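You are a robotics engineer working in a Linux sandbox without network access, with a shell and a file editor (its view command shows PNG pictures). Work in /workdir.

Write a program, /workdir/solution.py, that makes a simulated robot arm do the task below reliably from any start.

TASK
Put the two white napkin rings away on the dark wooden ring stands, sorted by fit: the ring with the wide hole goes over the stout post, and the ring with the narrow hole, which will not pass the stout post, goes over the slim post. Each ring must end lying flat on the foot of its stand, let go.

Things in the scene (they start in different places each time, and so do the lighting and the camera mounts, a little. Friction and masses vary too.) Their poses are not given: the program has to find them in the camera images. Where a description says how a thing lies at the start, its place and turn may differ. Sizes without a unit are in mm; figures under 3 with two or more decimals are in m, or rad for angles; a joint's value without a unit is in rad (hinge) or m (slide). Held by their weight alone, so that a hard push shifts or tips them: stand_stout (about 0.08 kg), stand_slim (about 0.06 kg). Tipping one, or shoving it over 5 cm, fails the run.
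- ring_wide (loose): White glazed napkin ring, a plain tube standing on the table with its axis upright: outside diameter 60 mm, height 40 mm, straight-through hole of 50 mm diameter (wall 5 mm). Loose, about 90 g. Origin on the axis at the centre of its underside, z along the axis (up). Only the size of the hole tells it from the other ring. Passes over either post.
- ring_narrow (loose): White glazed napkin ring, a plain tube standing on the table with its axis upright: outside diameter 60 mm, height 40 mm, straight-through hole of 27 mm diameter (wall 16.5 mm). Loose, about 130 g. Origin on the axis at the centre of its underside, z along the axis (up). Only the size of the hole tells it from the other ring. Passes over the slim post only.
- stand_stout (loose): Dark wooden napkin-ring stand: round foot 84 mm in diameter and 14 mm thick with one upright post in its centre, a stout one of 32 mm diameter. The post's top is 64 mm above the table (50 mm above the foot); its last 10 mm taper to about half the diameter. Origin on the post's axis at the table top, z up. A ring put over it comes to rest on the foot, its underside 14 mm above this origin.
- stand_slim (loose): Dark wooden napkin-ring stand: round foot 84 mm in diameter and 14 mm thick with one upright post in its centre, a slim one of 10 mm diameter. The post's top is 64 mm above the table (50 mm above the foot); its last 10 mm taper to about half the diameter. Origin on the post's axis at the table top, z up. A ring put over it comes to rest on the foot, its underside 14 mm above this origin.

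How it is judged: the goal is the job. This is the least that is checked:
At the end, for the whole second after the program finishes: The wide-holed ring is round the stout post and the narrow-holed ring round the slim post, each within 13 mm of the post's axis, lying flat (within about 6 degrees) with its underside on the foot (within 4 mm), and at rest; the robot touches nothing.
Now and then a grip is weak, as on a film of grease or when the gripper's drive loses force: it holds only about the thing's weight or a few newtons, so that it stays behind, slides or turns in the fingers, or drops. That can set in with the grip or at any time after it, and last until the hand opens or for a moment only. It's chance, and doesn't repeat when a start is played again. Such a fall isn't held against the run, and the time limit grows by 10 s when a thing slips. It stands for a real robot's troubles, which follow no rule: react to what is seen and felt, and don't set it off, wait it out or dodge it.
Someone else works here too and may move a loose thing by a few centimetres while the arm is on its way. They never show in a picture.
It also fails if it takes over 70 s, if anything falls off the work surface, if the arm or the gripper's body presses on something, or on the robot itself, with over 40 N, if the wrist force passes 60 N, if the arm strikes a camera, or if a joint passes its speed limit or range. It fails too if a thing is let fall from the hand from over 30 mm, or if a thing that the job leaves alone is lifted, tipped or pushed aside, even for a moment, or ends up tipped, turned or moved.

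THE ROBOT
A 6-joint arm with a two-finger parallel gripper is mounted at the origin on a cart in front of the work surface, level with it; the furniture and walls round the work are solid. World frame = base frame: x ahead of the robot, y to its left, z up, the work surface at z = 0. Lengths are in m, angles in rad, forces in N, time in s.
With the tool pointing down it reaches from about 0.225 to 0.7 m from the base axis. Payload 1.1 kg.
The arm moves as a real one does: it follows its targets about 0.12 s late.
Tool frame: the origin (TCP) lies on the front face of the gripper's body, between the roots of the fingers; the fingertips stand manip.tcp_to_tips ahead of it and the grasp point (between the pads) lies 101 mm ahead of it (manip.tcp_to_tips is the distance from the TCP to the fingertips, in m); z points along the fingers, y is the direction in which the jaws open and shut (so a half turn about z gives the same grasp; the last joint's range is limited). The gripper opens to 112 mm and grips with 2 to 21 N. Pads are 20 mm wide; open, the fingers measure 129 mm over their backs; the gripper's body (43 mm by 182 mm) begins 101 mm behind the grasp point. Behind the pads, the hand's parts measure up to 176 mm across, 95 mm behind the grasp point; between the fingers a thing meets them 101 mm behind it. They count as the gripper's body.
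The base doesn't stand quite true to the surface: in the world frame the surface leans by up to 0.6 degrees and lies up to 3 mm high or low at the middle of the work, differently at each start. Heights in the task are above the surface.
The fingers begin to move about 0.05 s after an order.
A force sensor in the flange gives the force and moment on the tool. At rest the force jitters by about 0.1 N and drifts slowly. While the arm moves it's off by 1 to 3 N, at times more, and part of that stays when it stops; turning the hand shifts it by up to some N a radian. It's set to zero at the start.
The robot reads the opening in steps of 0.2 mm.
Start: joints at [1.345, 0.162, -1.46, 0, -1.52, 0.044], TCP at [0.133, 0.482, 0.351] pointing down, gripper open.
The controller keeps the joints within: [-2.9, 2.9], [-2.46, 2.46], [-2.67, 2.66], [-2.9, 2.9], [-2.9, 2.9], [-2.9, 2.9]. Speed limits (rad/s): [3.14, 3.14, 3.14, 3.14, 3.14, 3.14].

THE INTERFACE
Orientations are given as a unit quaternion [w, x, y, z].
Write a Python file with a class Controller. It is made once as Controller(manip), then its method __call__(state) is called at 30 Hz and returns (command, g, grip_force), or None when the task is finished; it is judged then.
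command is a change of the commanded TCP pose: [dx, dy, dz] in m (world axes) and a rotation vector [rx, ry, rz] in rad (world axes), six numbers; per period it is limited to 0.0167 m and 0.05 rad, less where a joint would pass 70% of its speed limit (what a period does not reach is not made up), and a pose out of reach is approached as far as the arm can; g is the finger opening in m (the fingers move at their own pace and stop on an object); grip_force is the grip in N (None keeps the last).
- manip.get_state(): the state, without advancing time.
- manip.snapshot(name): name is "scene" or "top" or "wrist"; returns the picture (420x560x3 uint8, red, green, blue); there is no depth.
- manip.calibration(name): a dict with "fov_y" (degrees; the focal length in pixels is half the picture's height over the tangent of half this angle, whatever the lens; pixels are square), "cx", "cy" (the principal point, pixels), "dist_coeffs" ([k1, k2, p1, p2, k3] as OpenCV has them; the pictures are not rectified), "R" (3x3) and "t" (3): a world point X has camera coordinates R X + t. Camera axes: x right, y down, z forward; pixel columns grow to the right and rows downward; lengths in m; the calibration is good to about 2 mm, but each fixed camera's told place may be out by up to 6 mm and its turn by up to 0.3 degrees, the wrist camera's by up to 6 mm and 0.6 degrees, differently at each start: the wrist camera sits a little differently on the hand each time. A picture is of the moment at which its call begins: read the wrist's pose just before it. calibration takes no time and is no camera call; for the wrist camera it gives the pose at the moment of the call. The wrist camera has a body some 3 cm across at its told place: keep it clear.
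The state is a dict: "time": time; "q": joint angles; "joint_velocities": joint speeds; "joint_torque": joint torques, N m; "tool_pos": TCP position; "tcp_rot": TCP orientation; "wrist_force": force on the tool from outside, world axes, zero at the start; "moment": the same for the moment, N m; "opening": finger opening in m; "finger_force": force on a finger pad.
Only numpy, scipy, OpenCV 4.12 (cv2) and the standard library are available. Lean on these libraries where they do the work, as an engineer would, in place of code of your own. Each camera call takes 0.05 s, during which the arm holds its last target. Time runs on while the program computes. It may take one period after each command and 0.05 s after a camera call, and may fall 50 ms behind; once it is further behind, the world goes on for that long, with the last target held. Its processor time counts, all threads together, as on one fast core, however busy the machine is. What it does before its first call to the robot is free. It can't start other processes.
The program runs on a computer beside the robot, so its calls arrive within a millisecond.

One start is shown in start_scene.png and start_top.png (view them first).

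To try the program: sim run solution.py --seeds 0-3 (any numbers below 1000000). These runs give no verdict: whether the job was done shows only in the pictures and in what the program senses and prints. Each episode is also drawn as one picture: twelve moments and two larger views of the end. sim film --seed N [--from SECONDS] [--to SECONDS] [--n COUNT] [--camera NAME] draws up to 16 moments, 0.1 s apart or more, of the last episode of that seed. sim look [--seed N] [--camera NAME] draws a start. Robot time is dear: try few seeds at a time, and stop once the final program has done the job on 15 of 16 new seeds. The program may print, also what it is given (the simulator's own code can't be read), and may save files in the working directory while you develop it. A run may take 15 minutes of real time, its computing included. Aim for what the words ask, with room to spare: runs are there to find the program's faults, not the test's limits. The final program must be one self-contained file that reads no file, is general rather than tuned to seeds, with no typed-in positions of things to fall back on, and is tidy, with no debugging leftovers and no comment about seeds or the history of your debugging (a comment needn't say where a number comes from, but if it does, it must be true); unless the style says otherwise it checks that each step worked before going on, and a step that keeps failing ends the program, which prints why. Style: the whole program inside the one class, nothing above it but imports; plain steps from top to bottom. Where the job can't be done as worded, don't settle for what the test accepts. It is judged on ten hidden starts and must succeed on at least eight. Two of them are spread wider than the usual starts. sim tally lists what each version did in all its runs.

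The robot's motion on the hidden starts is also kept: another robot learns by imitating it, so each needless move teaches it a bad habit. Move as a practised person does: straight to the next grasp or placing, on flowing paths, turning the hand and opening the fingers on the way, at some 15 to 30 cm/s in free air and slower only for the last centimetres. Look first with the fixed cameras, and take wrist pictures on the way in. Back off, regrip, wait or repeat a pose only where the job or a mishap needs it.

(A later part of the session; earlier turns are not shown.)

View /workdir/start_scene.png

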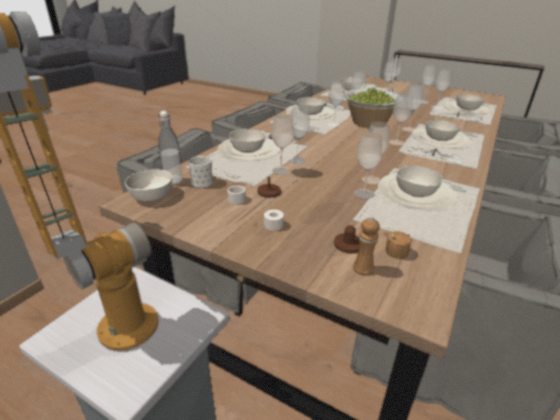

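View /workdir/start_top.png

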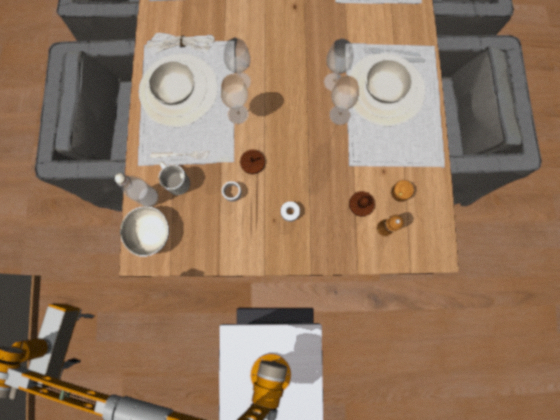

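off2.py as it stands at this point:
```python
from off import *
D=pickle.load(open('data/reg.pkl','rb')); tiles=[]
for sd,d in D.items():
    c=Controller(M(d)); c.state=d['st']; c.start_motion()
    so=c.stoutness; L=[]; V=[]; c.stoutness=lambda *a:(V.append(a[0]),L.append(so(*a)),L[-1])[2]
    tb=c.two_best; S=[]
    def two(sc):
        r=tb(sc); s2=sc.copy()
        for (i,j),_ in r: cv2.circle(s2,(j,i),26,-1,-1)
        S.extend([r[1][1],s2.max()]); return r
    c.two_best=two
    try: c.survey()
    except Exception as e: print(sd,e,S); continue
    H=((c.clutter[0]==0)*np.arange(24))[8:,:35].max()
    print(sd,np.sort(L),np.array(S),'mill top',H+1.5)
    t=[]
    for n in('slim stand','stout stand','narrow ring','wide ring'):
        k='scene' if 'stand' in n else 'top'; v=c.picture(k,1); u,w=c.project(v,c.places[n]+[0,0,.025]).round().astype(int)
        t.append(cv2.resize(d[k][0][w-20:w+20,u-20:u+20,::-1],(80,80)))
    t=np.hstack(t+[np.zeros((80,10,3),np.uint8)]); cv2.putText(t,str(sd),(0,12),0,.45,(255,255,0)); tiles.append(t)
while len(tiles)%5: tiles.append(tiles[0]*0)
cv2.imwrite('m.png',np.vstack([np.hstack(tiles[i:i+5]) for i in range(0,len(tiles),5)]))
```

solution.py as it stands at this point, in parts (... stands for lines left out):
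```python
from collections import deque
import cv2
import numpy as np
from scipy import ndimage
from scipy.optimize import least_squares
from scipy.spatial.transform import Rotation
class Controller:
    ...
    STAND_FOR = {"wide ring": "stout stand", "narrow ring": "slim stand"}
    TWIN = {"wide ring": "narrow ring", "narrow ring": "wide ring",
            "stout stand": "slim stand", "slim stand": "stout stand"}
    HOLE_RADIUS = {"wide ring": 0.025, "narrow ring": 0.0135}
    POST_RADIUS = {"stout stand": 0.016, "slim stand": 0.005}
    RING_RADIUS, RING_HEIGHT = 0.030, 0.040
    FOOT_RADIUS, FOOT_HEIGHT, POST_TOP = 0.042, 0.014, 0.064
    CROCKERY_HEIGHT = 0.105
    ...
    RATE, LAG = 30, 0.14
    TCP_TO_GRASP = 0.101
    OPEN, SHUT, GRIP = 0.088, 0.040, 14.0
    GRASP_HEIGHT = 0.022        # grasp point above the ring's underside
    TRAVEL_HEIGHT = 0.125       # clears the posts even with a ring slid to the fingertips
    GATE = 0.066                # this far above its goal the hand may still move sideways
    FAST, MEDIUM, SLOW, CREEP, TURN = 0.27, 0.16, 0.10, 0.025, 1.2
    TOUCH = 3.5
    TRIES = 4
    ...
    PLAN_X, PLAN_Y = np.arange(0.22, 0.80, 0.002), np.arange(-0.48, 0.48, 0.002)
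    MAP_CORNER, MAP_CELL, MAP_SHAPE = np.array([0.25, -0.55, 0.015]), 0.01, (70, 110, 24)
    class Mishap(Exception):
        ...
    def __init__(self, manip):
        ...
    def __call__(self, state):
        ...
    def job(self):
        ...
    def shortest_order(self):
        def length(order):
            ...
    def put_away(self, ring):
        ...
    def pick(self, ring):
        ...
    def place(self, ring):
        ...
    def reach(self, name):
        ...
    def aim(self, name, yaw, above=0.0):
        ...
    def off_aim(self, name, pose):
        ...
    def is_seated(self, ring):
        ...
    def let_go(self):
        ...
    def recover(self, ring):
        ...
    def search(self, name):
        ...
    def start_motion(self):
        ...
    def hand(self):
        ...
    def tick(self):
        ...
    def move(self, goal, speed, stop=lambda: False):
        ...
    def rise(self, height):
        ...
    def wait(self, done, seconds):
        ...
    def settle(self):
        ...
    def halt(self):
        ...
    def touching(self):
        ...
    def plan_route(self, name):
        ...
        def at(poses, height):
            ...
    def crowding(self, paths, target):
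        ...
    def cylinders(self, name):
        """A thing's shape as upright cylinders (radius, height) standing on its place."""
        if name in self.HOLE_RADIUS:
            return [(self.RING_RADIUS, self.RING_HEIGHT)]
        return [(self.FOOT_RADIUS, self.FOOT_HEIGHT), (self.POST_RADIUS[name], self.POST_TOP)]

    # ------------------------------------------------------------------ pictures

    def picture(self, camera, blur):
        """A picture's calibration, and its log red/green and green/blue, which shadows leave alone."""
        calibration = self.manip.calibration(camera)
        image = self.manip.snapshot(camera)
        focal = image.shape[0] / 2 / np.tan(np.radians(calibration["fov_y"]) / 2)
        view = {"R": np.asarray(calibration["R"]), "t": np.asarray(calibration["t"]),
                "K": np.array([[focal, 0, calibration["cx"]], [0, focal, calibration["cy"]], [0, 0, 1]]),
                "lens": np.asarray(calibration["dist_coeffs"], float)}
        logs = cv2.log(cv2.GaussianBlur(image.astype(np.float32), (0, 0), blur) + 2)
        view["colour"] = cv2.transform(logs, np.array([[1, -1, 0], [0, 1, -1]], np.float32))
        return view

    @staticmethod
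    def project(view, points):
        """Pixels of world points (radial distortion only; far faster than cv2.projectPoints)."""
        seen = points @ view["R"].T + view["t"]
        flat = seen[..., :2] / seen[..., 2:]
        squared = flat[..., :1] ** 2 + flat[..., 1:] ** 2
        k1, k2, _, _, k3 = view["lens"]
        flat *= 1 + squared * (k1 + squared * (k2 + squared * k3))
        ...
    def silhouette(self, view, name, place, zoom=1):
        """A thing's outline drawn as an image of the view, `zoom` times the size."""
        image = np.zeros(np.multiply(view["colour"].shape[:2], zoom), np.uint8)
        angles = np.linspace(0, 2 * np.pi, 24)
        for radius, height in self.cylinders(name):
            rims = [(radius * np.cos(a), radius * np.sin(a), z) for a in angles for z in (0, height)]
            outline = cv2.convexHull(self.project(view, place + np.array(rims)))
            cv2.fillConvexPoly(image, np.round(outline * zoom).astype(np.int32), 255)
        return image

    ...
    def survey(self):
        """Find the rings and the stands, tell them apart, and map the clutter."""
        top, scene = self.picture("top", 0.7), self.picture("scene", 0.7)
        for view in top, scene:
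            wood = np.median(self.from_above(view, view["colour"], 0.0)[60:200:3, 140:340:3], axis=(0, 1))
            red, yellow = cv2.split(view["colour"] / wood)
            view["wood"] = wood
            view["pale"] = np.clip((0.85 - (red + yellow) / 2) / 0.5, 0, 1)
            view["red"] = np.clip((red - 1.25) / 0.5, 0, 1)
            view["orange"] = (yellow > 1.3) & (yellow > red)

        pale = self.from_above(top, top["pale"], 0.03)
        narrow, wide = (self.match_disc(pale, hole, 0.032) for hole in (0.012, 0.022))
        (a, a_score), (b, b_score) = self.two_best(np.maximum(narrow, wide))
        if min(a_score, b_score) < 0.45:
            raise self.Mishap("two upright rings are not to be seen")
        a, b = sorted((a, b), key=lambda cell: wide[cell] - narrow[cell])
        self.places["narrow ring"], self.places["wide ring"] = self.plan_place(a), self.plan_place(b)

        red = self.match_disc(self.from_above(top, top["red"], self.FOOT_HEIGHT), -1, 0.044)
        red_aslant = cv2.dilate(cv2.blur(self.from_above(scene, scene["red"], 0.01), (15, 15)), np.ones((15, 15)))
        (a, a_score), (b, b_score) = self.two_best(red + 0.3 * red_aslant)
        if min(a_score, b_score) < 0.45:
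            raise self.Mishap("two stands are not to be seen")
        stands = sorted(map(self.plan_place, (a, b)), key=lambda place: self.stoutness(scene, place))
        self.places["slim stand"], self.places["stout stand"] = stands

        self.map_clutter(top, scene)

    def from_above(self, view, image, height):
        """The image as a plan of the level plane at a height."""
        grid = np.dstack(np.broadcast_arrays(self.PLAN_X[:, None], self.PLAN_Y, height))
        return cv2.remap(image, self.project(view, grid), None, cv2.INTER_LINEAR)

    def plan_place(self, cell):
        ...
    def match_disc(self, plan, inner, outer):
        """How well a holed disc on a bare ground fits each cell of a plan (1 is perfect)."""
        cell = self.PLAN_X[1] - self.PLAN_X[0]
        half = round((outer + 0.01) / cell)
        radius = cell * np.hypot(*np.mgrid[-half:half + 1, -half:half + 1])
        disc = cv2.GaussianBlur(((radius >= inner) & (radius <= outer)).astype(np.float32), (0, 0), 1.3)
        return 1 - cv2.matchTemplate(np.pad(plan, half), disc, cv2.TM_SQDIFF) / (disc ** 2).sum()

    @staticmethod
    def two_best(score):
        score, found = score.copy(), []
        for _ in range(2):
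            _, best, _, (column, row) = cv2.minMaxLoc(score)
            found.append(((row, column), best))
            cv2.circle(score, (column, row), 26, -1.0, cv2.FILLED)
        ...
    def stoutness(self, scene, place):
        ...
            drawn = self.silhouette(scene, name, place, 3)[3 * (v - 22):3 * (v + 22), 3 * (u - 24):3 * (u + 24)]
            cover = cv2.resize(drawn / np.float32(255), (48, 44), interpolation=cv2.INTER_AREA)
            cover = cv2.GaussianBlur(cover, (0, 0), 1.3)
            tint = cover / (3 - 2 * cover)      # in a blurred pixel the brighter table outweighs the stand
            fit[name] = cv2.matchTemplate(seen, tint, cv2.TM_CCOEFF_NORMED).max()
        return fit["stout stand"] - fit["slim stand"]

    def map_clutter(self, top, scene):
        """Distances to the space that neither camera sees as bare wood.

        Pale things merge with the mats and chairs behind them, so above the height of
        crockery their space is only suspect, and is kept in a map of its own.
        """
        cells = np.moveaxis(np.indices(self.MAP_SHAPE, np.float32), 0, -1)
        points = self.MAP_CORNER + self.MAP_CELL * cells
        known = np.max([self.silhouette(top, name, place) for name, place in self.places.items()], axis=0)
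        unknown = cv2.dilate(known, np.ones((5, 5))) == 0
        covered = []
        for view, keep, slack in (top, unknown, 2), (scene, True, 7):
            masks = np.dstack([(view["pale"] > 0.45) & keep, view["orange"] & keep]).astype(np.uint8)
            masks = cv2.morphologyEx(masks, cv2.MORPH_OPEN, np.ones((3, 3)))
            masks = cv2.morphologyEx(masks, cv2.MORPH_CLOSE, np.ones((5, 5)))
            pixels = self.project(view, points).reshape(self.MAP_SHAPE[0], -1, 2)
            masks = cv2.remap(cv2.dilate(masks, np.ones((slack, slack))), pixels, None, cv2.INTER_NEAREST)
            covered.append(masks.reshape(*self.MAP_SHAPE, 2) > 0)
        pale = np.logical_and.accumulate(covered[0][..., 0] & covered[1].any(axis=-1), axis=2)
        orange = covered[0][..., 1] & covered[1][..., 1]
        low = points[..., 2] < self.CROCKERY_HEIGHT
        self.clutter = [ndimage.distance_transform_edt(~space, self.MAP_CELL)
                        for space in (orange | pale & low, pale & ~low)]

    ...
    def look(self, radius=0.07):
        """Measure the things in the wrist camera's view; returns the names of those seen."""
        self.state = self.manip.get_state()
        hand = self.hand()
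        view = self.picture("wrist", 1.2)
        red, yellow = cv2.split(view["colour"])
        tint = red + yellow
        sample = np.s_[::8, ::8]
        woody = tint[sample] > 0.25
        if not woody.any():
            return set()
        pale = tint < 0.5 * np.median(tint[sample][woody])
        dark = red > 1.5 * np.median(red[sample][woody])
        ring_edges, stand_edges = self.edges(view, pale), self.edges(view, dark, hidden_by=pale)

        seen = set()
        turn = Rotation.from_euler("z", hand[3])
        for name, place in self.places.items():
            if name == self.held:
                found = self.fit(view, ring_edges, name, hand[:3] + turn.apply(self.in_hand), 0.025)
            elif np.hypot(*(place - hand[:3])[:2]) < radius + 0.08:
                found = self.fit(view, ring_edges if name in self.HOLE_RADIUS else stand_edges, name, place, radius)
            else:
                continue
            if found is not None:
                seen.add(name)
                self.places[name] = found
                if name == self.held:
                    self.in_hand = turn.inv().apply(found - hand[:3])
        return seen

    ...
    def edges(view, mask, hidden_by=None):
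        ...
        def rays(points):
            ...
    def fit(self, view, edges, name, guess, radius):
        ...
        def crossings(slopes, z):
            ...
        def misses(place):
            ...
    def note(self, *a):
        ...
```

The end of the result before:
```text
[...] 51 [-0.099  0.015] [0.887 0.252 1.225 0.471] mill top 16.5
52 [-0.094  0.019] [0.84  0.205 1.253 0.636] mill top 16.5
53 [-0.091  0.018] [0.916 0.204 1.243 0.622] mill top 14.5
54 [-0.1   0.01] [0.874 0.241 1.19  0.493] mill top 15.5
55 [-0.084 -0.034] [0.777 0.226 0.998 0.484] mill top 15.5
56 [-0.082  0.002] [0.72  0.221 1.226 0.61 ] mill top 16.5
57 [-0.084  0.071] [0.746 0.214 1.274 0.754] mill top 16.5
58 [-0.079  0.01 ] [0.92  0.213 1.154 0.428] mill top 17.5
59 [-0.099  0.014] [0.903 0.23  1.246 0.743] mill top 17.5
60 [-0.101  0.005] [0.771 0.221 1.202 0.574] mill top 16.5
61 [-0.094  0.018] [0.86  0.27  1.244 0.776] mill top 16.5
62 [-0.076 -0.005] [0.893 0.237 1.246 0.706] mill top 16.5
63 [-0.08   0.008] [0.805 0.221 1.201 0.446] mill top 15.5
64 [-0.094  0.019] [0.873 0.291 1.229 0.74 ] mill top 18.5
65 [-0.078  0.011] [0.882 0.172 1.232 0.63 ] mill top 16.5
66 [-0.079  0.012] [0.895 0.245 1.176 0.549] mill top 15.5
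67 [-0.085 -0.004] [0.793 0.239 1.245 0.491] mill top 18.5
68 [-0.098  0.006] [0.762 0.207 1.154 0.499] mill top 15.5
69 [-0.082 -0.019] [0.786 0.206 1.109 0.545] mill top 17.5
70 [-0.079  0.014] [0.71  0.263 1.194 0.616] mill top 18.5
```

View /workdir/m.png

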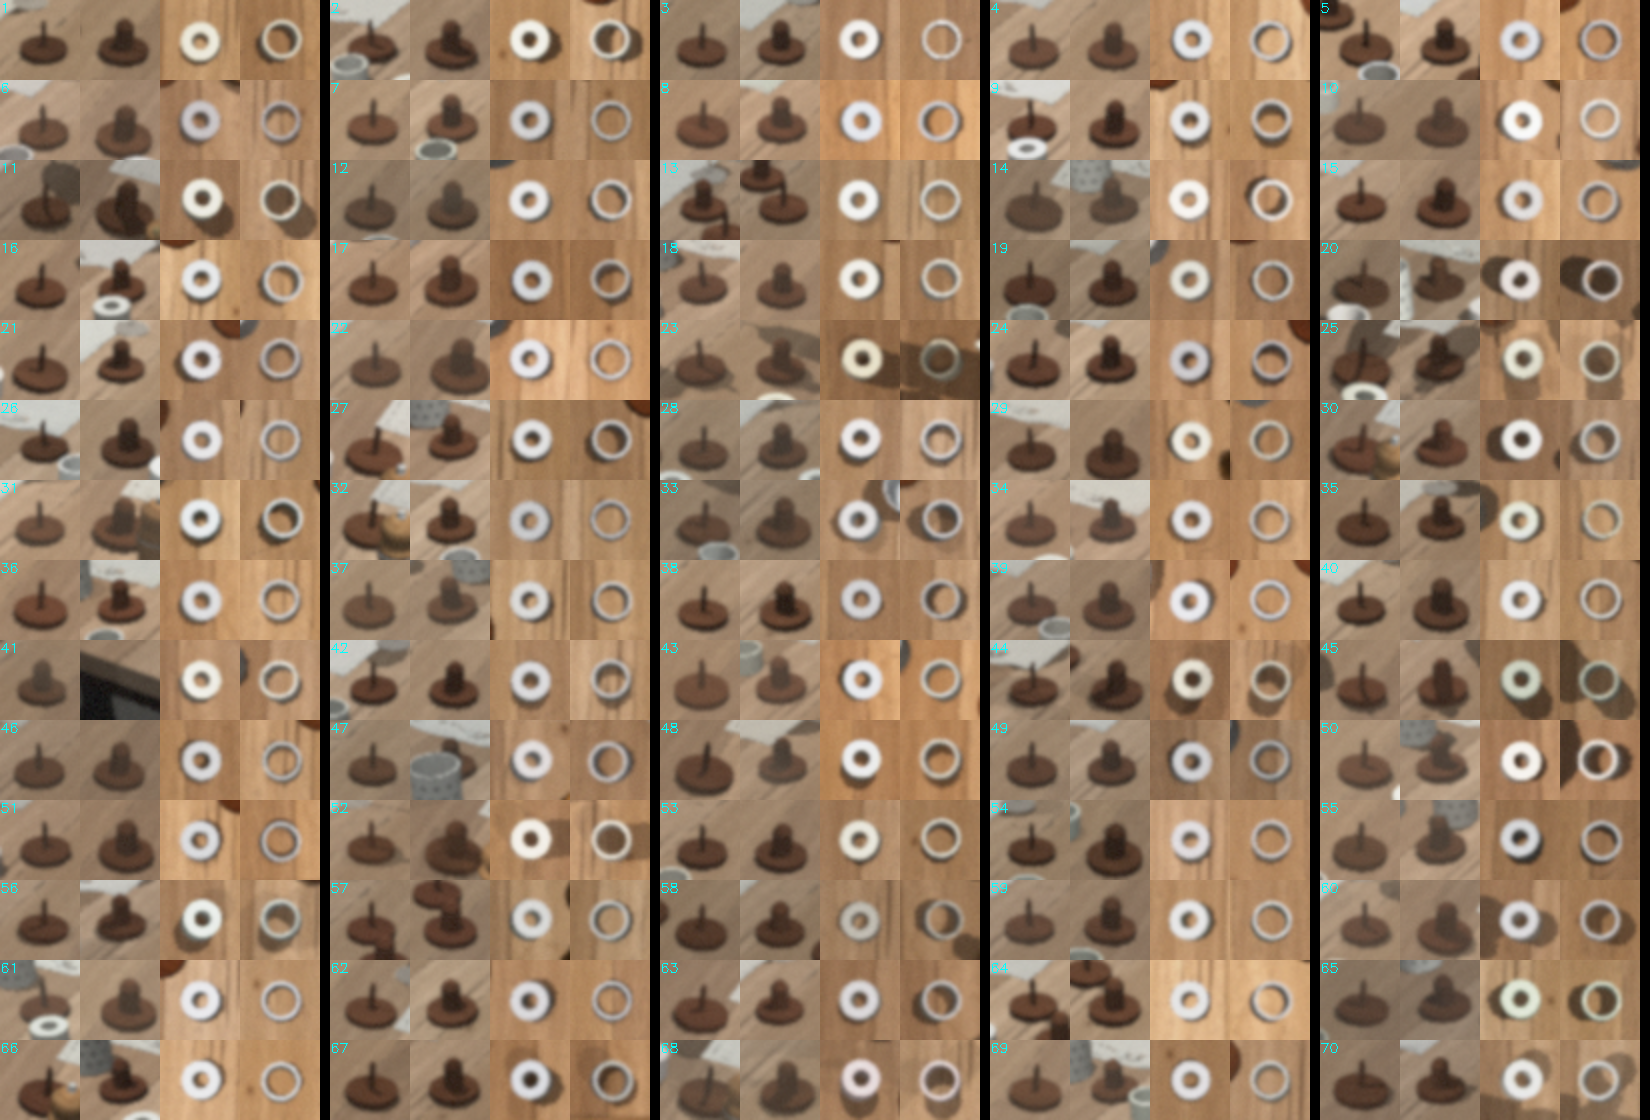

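```bash
cd /workdir; python3 -c "
import cv2,numpy as np
rows=[]
for i in [41,34,55,14,28]:
    im=cv2.imread(f'data/top_{i}.png')[90:320,100:470]; L=np.log(cv2.GaussianBlur(im.astype(np.float32),(0,0),.7)+2)
    a=L[...,2]-L[...,1]; b=L[...,1]-L[...,0]
    f=lambda x,lo,hi:cv2.applyColorMap(np.clip((x-lo)/(hi-lo)*255,0,255).astype(np.uint8),cv2.COLORMAP_TURBO)
    rows.append(np.hstack([im,f(a,0,.7),f(a-.5*b,0,.4),cv2.imread(f'data/scene_{i}.png')[90:320,100:470]]))
cv2.imwrite('m.png',np.vstack(rows))"
```

View /workdir/m.png

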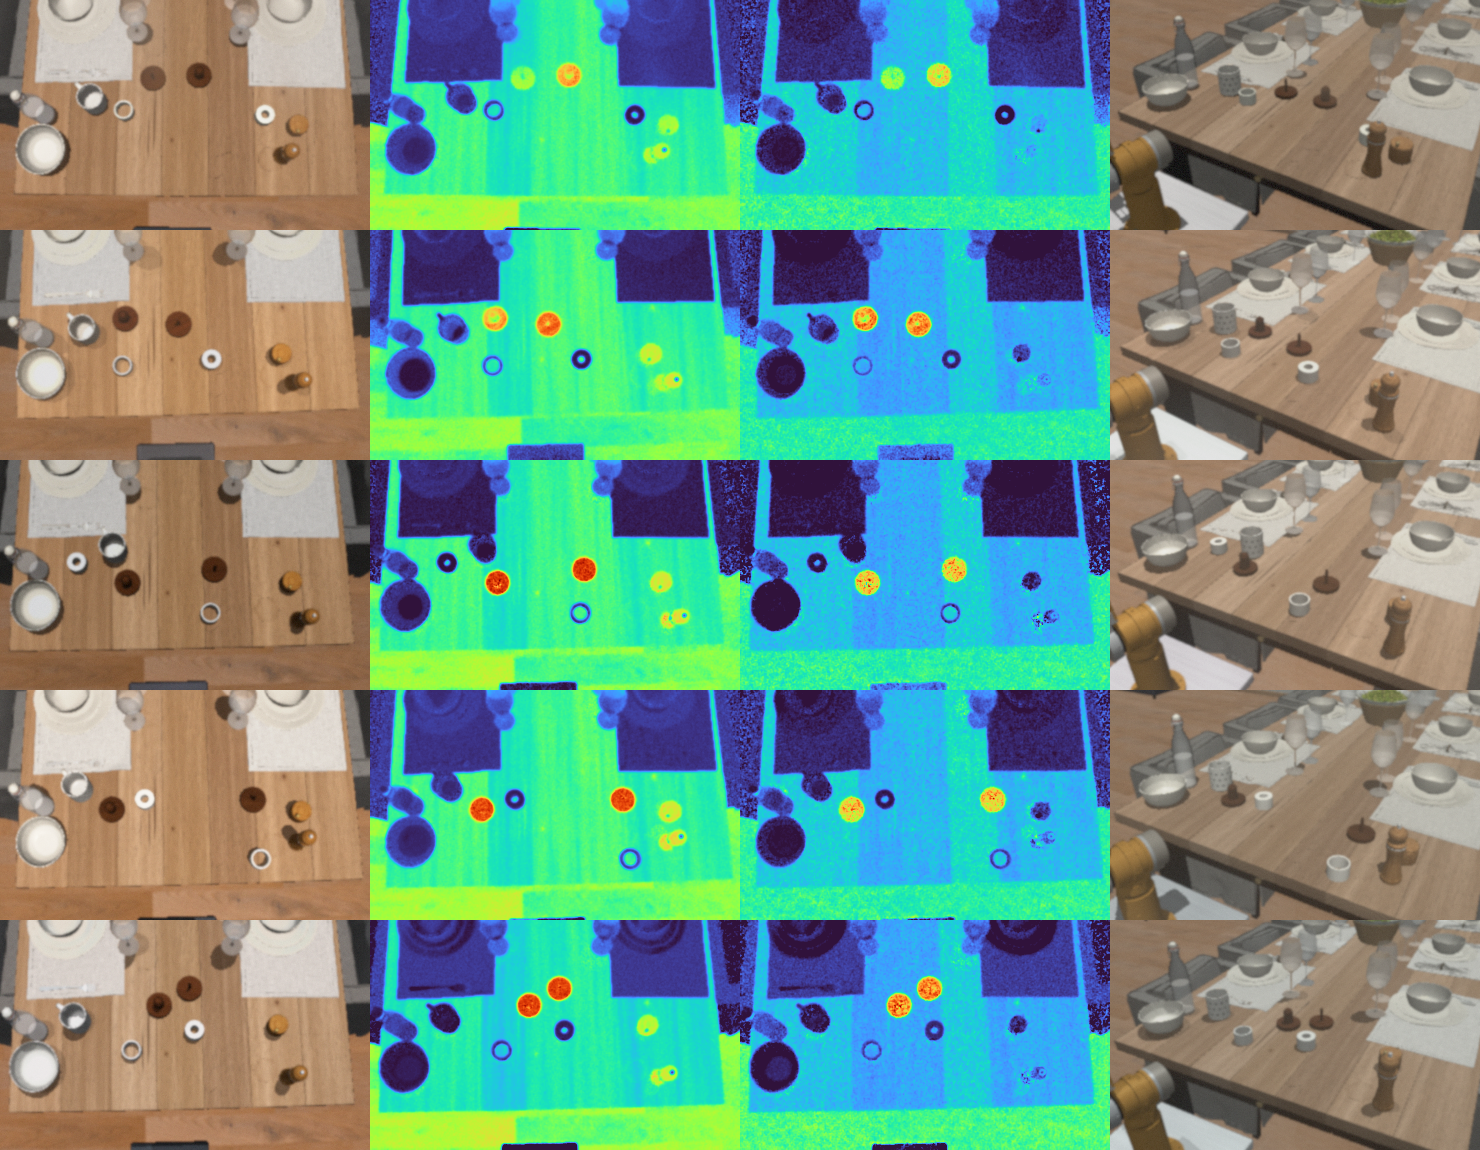

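```bash
cd /workdir; python3 - <<'E'
s=open('solution.py').read()
a=s.index('    def picture('); b=s.index('    @staticmethod\n    def project')
s=s[:a]+'''    def picture(self, camera, blur):
        """Take a picture; returns its calibration and its colour as ratios, which shadows leave alone."""
        calibration = self.manip.calibration(camera)
        image = self.manip.snapshot(camera)
        focal = image.shape[0] / 2 / np.tan(np.radians(calibration["fov_y"]) / 2)
        red, green, blue = cv2.split(cv2.log(cv2.GaussianBlur(image.astype(np.float32), (0, 0), blur) + 2))
        return {"R": np.asarray(calibration["R"]), "t": np.asarray(calibration["t"]),
                "K": np.array([[focal, 0, calibration["cx"]], [0, focal, calibration["cy"]], [0, 0, 1]]),
                "lens": np.asarray(calibration["dist_coeffs"], float),
                "light": green,
                "warmth": red - blue,                           # low on white and grey things
                "rust": red - green - (green - blue) / 2}       # high on the stands

'''+s[b:]
s=s.replace('view["colour"].shape[:2]','view["light"].shape')
a=s.index('        for view in top, scene:\n            wood'); b=s.index('    def from_above')
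s=s[:a]+'''        for view in top, scene:
            wood = {key: np.median(self.from_above(view, view[key], 0.0, 4)[15:50, 35:85])
                    for key in ("light", "warmth", "rust")}
            warmth = view["warmth"] / wood["warmth"]
            view["pale"] = np.clip((0.85 - warmth) / 0.5, 0, 1)
            view["red"] = np.maximum(view["rust"] - wood["rust"], 0)
            view["dark"] = np.maximum(wood["light"] - view["light"], 0)
            view["orange"] = (warmth > 1.28) & (view["red"] < 0.06)

        pale = self.from_above(top, top["pale"], 0.03)
        narrow, wide = (self.match_disc(pale, hole, 0.032, cv2.TM_SQDIFF) for hole in (0.012, 0.022))
        rings = self.two_best(np.maximum(narrow, wide), "upright rings")
        rings.sort(key=lambda cell: wide[cell] - narrow[cell])
        self.places["narrow ring"], self.places["wide ring"] = map(self.plan_place, rings)

        red = self.from_above(top, top["red"], self.FOOT_HEIGHT)
        feet = self.two_best(self.match_disc(red, -1, 0.043, cv2.TM_CCOEFF_NORMED), "stands")
        guesses = [dict(zip(self.POST_RADIUS, map(self.plan_place, order))) for order in (feet, feet[::-1])]
        self.places.update(max(guesses, key=lambda stands: self.likeness(scene, stands)))

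        self.map_clutter(top, scene)

'''+s[b:]
a=s.index('    def from_above'); b=s.index('    def map_clutter')
s=s[:a]+'''    def from_above(self, view, image, height, step=1):
        """The image as a plan of the level plane at a height."""
        grid = np.dstack(np.broadcast_arrays(self.PLAN_X[::step, None], self.PLAN_Y[::step], height))
        return cv2.remap(image, self.project(view, grid), None, cv2.INTER_LINEAR)

    def plan_place(self, cell):
        return np.array([self.PLAN_X[cell[0]], self.PLAN_Y[cell[1]], 0.0])

    def match_disc(self, plan, inner, outer, method):
        """How well a holed disc on a bare ground fits each cell of a plan (1 is perfect)."""
        cell = self.PLAN_X[1] - self.PLAN_X[0]
        half = round((outer + 0.01) / cell)
        radius = cell * np.hypot(*np.mgrid[-half:half + 1, -half:half + 1])
        disc = cv2.GaussianBlur(((radius >= inner) & (radius <= outer)).astype(np.float32), (0, 0), 1.3)
        match = cv2.matchTemplate(np.pad(plan, half, "edge"), disc, method)
        return 1 - match / (disc ** 2).sum() if method == cv2.TM_SQDIFF else match

    def two_best(self, score, what):
        score, cells = score.copy(), []
        for _ in range(2):
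            _, best, _, (column, row) = cv2.minMaxLoc(score)
            if best < 0.45:
                raise self.Mishap(f"the top camera does not show two {what}")
            cells.append((row, column))
            cv2.circle(score, (column, row), 26, -1.0, cv2.FILLED)
        return cells

    def likeness(self, scene, stands):
        """How well the stands, drawn at these places, match the slanting view, where the posts show."""
        drawn = np.maximum(*(self.silhouette(scene, name, place, 3) for name, place in stands.items()))
        cover = cv2.resize(drawn, None, fx=1 / 3, fy=1 / 3, interpolation=cv2.INTER_AREA) / np.float32(255)
        cover = cv2.GaussianBlur(cover, (0, 0), 1.2)
        drawn = cover / (2 - cover)             # in a blurred pixel the brighter table outweighs the stand
        total = 0.0
        for place in stands.values():
            u, v = np.round(self.project(scene, place + [0, 0, 0.025])).astype(int)
            patch, around = np.s_[v - 20:v + 20, u - 20:u + 20], np.s_[v - 29:v + 29, u - 29:u + 29]
            total += sum(cv2.matchTemplate(scene[key][around], drawn[patch], cv2.TM_CCOEFF_NORMED)
                         for key in ("red", "dark")).max()
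        return total

'''+s[b:]
s=s.replace('''        red, yellow = cv2.split(view["colour"])
        tint = red + yellow
        sample = np.s_[::8, ::8]
        woody = tint[sample] > 0.25
''','''        warmth, rust = view["warmth"][::8, ::8], view["rust"][::8, ::8]
        woody = warmth > 0.25
''').replace('''        pale = tint < 0.5 * np.median(tint[sample][woody])
        dark = red > 1.5 * np.median(red[sample][woody])
''','''        pale = view["warmth"] < 0.5 * np.median(warmth[woody])
        red = cv2.blur(view["rust"], (3, 3)) > np.median(rust[woody]) + 0.07
''').replace("self.edges(view, dark, hidden","self.edges(view, red, hidden")
open('solution.py','w').write(s)
s=open('off2.py').read()
s=s.replace("c.stoutness","c.likeness").replace("def two(sc):","def two(sc,w):").replace("tb(sc)","tb(sc,w)").replace("for (i,j),_ in r","for (i,j) in r").replace("r[1][1]","sc[r[1]]").replace("np.sort(L)","round(abs(L[0]-L[1]),3)")
open('off2.py','w').write(s)
E
sed -i 's/c.stoutness/c.likeness/g' off.py; python3 off2.py | paste - - ; cp m.png m2.png; python3 off.py | grep -v '^   [a-z]' | cut -c1-110
```

View /workdir/m2.png

View /workdir/m.png

```text
1 0.222 [0.873 0.207 0.938 0.922] mill top 15.5	2 0.206 [0.722 0.191 0.957 0.835] mill top 16.5
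3 0.211 [0.915 0.192 0.956 0.553] mill top 16.5	4 0.188 [0.781 0.266 0.958 0.623] mill top 15.5
5 0.359 [0.904 0.287 0.948 0.656] mill top 16.5	6 0.194 [0.92  0.213 0.951 0.723] mill top 17.5
7 0.186 [0.905 0.212 0.952 0.631] mill top 17.5	8 0.028 [0.827 0.575 0.962 0.96 ] mill top 16.5
9 0.135 [0.837 0.215 0.959 0.958] mill top 16.5	10 0.224 [0.733 0.202 0.947 0.922] mill top 16.5
11 0.128 [0.768 0.218 0.959 0.954] mill top 16.5	12 0.115 [0.807 0.21  0.944 0.572] mill top 15.5
13 0.21 [0.861 0.269 0.965 0.922] mill top 16.5	14 0.17 [0.764 0.207 0.951 0.634] mill top 16.5
15 0.229 [0.85  0.256 0.962 0.866] mill top 17.5	16 0.087 [0.865 0.229 0.97  0.954] mill top 16.5
17 0.2 [0.76  0.261 0.954 0.797] mill top 16.5	18 0.116 [0.725 0.171 1.    0.957] mill top 15.5
19 0.182 [0.878 0.198 0.952 0.922] mill top 16.5	20 0.161 [0.773 0.188 0.924 0.922] mill top 17.5
21 0.147 [0.807 0.178 0.94  0.604] mill top 17.5	22 0.196 [0.87  0.23  0.955 0.922] mill top 16.5
23 0.222 [0.789 0.169 0.939 0.778] mill top 16.5	24 0.164 [0.875 0.332 0.942 0.553] mill top 16.5
25 0.133 [0.817 0.192 0.958 0.943] mill top 18.5	26 0.02 [0.74  0.212 1.    0.942] mill top 16.5
27 0.208 [0.79  0.183 0.956 0.922] mill top 16.5	28 0.154 [0.718 0.234 0.961 0.959] mill top 17.5
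29 0.161 [0.819 0.21  0.938 0.691] mill top 14.5	30 0.14 [0.721 0.163 0.964 0.922] mill top 15.5
31 0.205 [0.782 0.181 1.    0.978] mill top 16.5	32 0.022 [0.924 0.265 0.955 0.953] mill top 17.5
33 0.203 [0.764 0.263 0.962 0.652] mill top 17.5	34 0.023 [0.894 0.242 0.96  0.942] mill top 16.5
35 0.197 [0.886 0.167 0.943 0.561] mill top 17.5	36 0.131 [0.813 0.295 0.958 0.665] mill top 17.5
37 0.189 [0.838 0.229 0.954 0.952] mill top 15.5	38 0.178 [0.843 0.208 0.962 0.573] mill top 15.5
39 0.193 [0.863 0.242 0.948 0.572] mill top 16.5	40 0.207 [0.871 0.213 0.958 0.922] mill top 16.5
41 0.09 [0.716 0.358 1.    0.978] mill top 16.5	42 0.195 [0.784 0.193 0.948 0.922] mill top 16.5
43 0.179 [0.826 0.467 0.959 0.922] mill top 16.5	44 0.227 [0.9   0.185 0.96  0.6  ] mill top 16.5
45 0.009 [0.703 0.21  0.963 0.952] mill top 16.5	46 0.216 [0.853 0.213 0.952 0.608] mill top 15.5
47 0.311 [0.747 0.173 0.936 0.511] mill top 15.5	48 0.054 [0.883 0.195 0.963 0.952] mill top 15.5
49 0.153 [0.714 0.204 0.947 0.922] mill top 15.5	50 0.241 [0.701 0.287 0.95  0.922] mill top 16.5
51 0.203 [0.88  0.199 0.953 0.943] mill top 16.5	52 0.005 [0.83  0.183 1.    0.973] mill top 16.5
53 0.193 [0.912 0.188 0.956 0.949] mill top 14.5	54 0.207 [0.863 0.195 0.959 0.589] mill top 15.5
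55 0.183 [0.771 0.179 0.93  0.515] mill top 15.5	56 0.188 [0.721 0.238 0.954 0.922] mill top 16.5
57 0.174 [0.732 0.201 0.961 0.599] mill top 16.5	58 0.128 [0.913 0.237 0.948 0.948] mill top 17.5
59 0.198 [0.899 0.231 0.96  0.957] mill top 17.5	60 0.212 [0.759 0.206 0.957 0.549] mill top 16.5
61 0.143 [0.854 0.284 0.956 0.523] mill top 16.5	62 0.146 [0.887 0.234 0.96  0.766] mill top 16.5
63 0.162 [0.793 0.172 0.961 0.598] mill top 15.5	64 0.141 [0.862 0.297 0.964 0.959] mill top 18.5
65 0.194 [0.887 0.18  0.952 0.626] mill top 16.5	66 0.185 [0.887 0.279 0.95  0.943] mill top 15.5
67 0.176 [0.78  0.262 0.952 0.662] mill top 17.5	68 0.035 [0.74  0.172 0.961 0.959] mill top 15.5
69 0.082 [0.774 0.252 0.962 0.952] mill top 17.5	70 0.181 [0.71  0.279 0.954 0.922] mill top 18.5
0 cpu 0.24 [-0.207 -0.187] {'narrow ring': array([ 0.57 , -0.148,  0.   ]), 'wide ring': array([0.496, 0.128, 
11 cpu 0.24 [-0.085  0.017] {'narrow ring': array([ 0.516, -0.2  ,  0.   ]), 'wide ring': array([0.448, 0.07 ,
13 cpu 0.18 [3.58  3.798] {'narrow ring': array([0.402, 0.204, 0.   ]), 'wide ring': array([0.494, 0.012, 0.  
14 cpu 0.17 [3.601 3.764] {'narrow ring': array([0.568, 0.078, 0.   ]), 'wide ring': array([ 0.372, -0.274,  0
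15 cpu 0.17 [3.594 3.826] {'narrow ring': array([ 0.392, -0.258,  0.   ]), 'wide ring': array([0.52 , 0.254, 0
20 cpu 0.18 [1.818 1.801] {'narrow ring': array([0.506, 0.046, 0.   ]), 'wide ring': array([ 0.494, -0.218,  0
23 cpu 0.19 [2.108 2.121] {'narrow ring': array([ 0.536, -0.184,  0.   ]), 'wide ring': array([0.544, 0.258, 0
25 cpu 0.23 [1.874 2.017] {'narrow ring': array([ 0.438, -0.312,  0.   ]), 'wide ring': array([0.432, 0.088, 0
29 cpu 0.17 [3.799 3.65 ] {'narrow ring': array([ 0.462, -0.31 ,  0.   ]), 'wide ring': array([0.49, 0.25, 0. 
    wide ring [487.839 126.024   3.49 ] (np.float64(1.0673396003666604),)
2.0833 [0.438 0.043 0.195 0.383] [  0.   0. -22.] 0.025377692999999812
    narrow ring [ 564.047 -149.318    0.097] (np.float64(1.0262577155213928),)
2.6 [ 0.534 -0.098  0.178  0.088] [  0.   0. -22.] 0.016553306000000045
    narrow ring [ 563.308 -148.99     0.625] (np.float64(0.9956490068519841),)
3.1167 [ 0.567 -0.145  0.173 -0.003] [  0.   0. -22.] 0.0165463899999998
    narrow ring [ 563.31  -149.078    0.594] (np.float64(0.9950776175348606),)
3.7 [ 0.569 -0.142  0.172  0.002] [  0.   0. -22.] 0.02005366399999975
    narrow ring [ 563.364 -149.601    0.645] (np.float64(1.0207668358751134),)
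4.95 [ 0.569 -0.144  0.093 -0.   ] [  0.   0. -22.] 0.020656272000000087
    narrow ring [ 563.317 -150.041    0.816] (np.float64(1.0457552824431255),)
6.2 [ 0.569 -0.144  0.028 -0.   ] [  0.   0. -22.] 0.017968799000000146
    narrow ring [ 563.287 -147.385    0.793] (np.float64(0.7845196371380556),)
7.45 [ 0.569 -0.144  0.028 -0.   ] [ -5.899  -3.052 -26.731] 0.021118928000000814
    narrow ring [ 556.454 -145.266   10.489] (np.float64(0.7938437312182987),)
7.8667 [ 0.563 -0.142  0.038  0.003] [ -6.425  -3.009 -27.212] 0.018278716000000195
    narrow ring [ 563.453 -146.498   79.62 ] (np.float64(0.8050113018963753),)
8.3167 [ 0.569 -0.143  0.107  0.002] [ -5.933  -2.989 -26.945] 0.020340202999999946
    narrow ring [ 562.321 -144.742   85.   ] (np.float64(0.810840909445365),)
8.7 [ 0.568 -0.142  0.112 -0.007] [ -6.045  -2.976 -27.036] 0.014982917999999401
    narrow ring [575.652 -79.998  86.838] (np.float64(0.8062693312588296),)
9.0833 [ 0.582 -0.077  0.114 -0.005] [ -5.961  -3.019 -27.092] 0.015935065999999942
    narrow ring [593.878  31.57   87.744] (np.float64(0.8065173955498429),)
    wide ring [485.993 125.278   5.046] (np.float64(0.31113474311942674),)
9.4667 [0.6   0.034 0.115 0.004] [ -5.79   -2.879 -27.013] 0.016696407999999607
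    narrow ring [606.146 100.231  86.076] (np.float64(0.6557097457665648),)
    wide ring [489.008 124.785   8.859] (np.float64(0.15704718768382894),)
9.85 [0.612 0.103 0.113 0.   ] [ -5.905  -2.985 -27.083] 0.021017435000000084
    narrow ring [606.784 107.735  85.117] (np.float64(0.622567306512069),)
    wide ring [524.561 167.104  13.077] (np.float64(0.1720370917925043),)
10.4 [0.613 0.111 0.112 0.001] [ -6.087  -3.005 -27.243] 0.019703177000000238
    narrow ring [559.106 136.762  85.412] (np.float64(0.06216325940198751),)
    wide ring [487.696 125.956   3.055] (np.float64(0.9961840792686364),)
15.75 [0.495 0.133 0.123 0.001] [ -6.087  -3.005 -27.243] 0.0169914440000003
```

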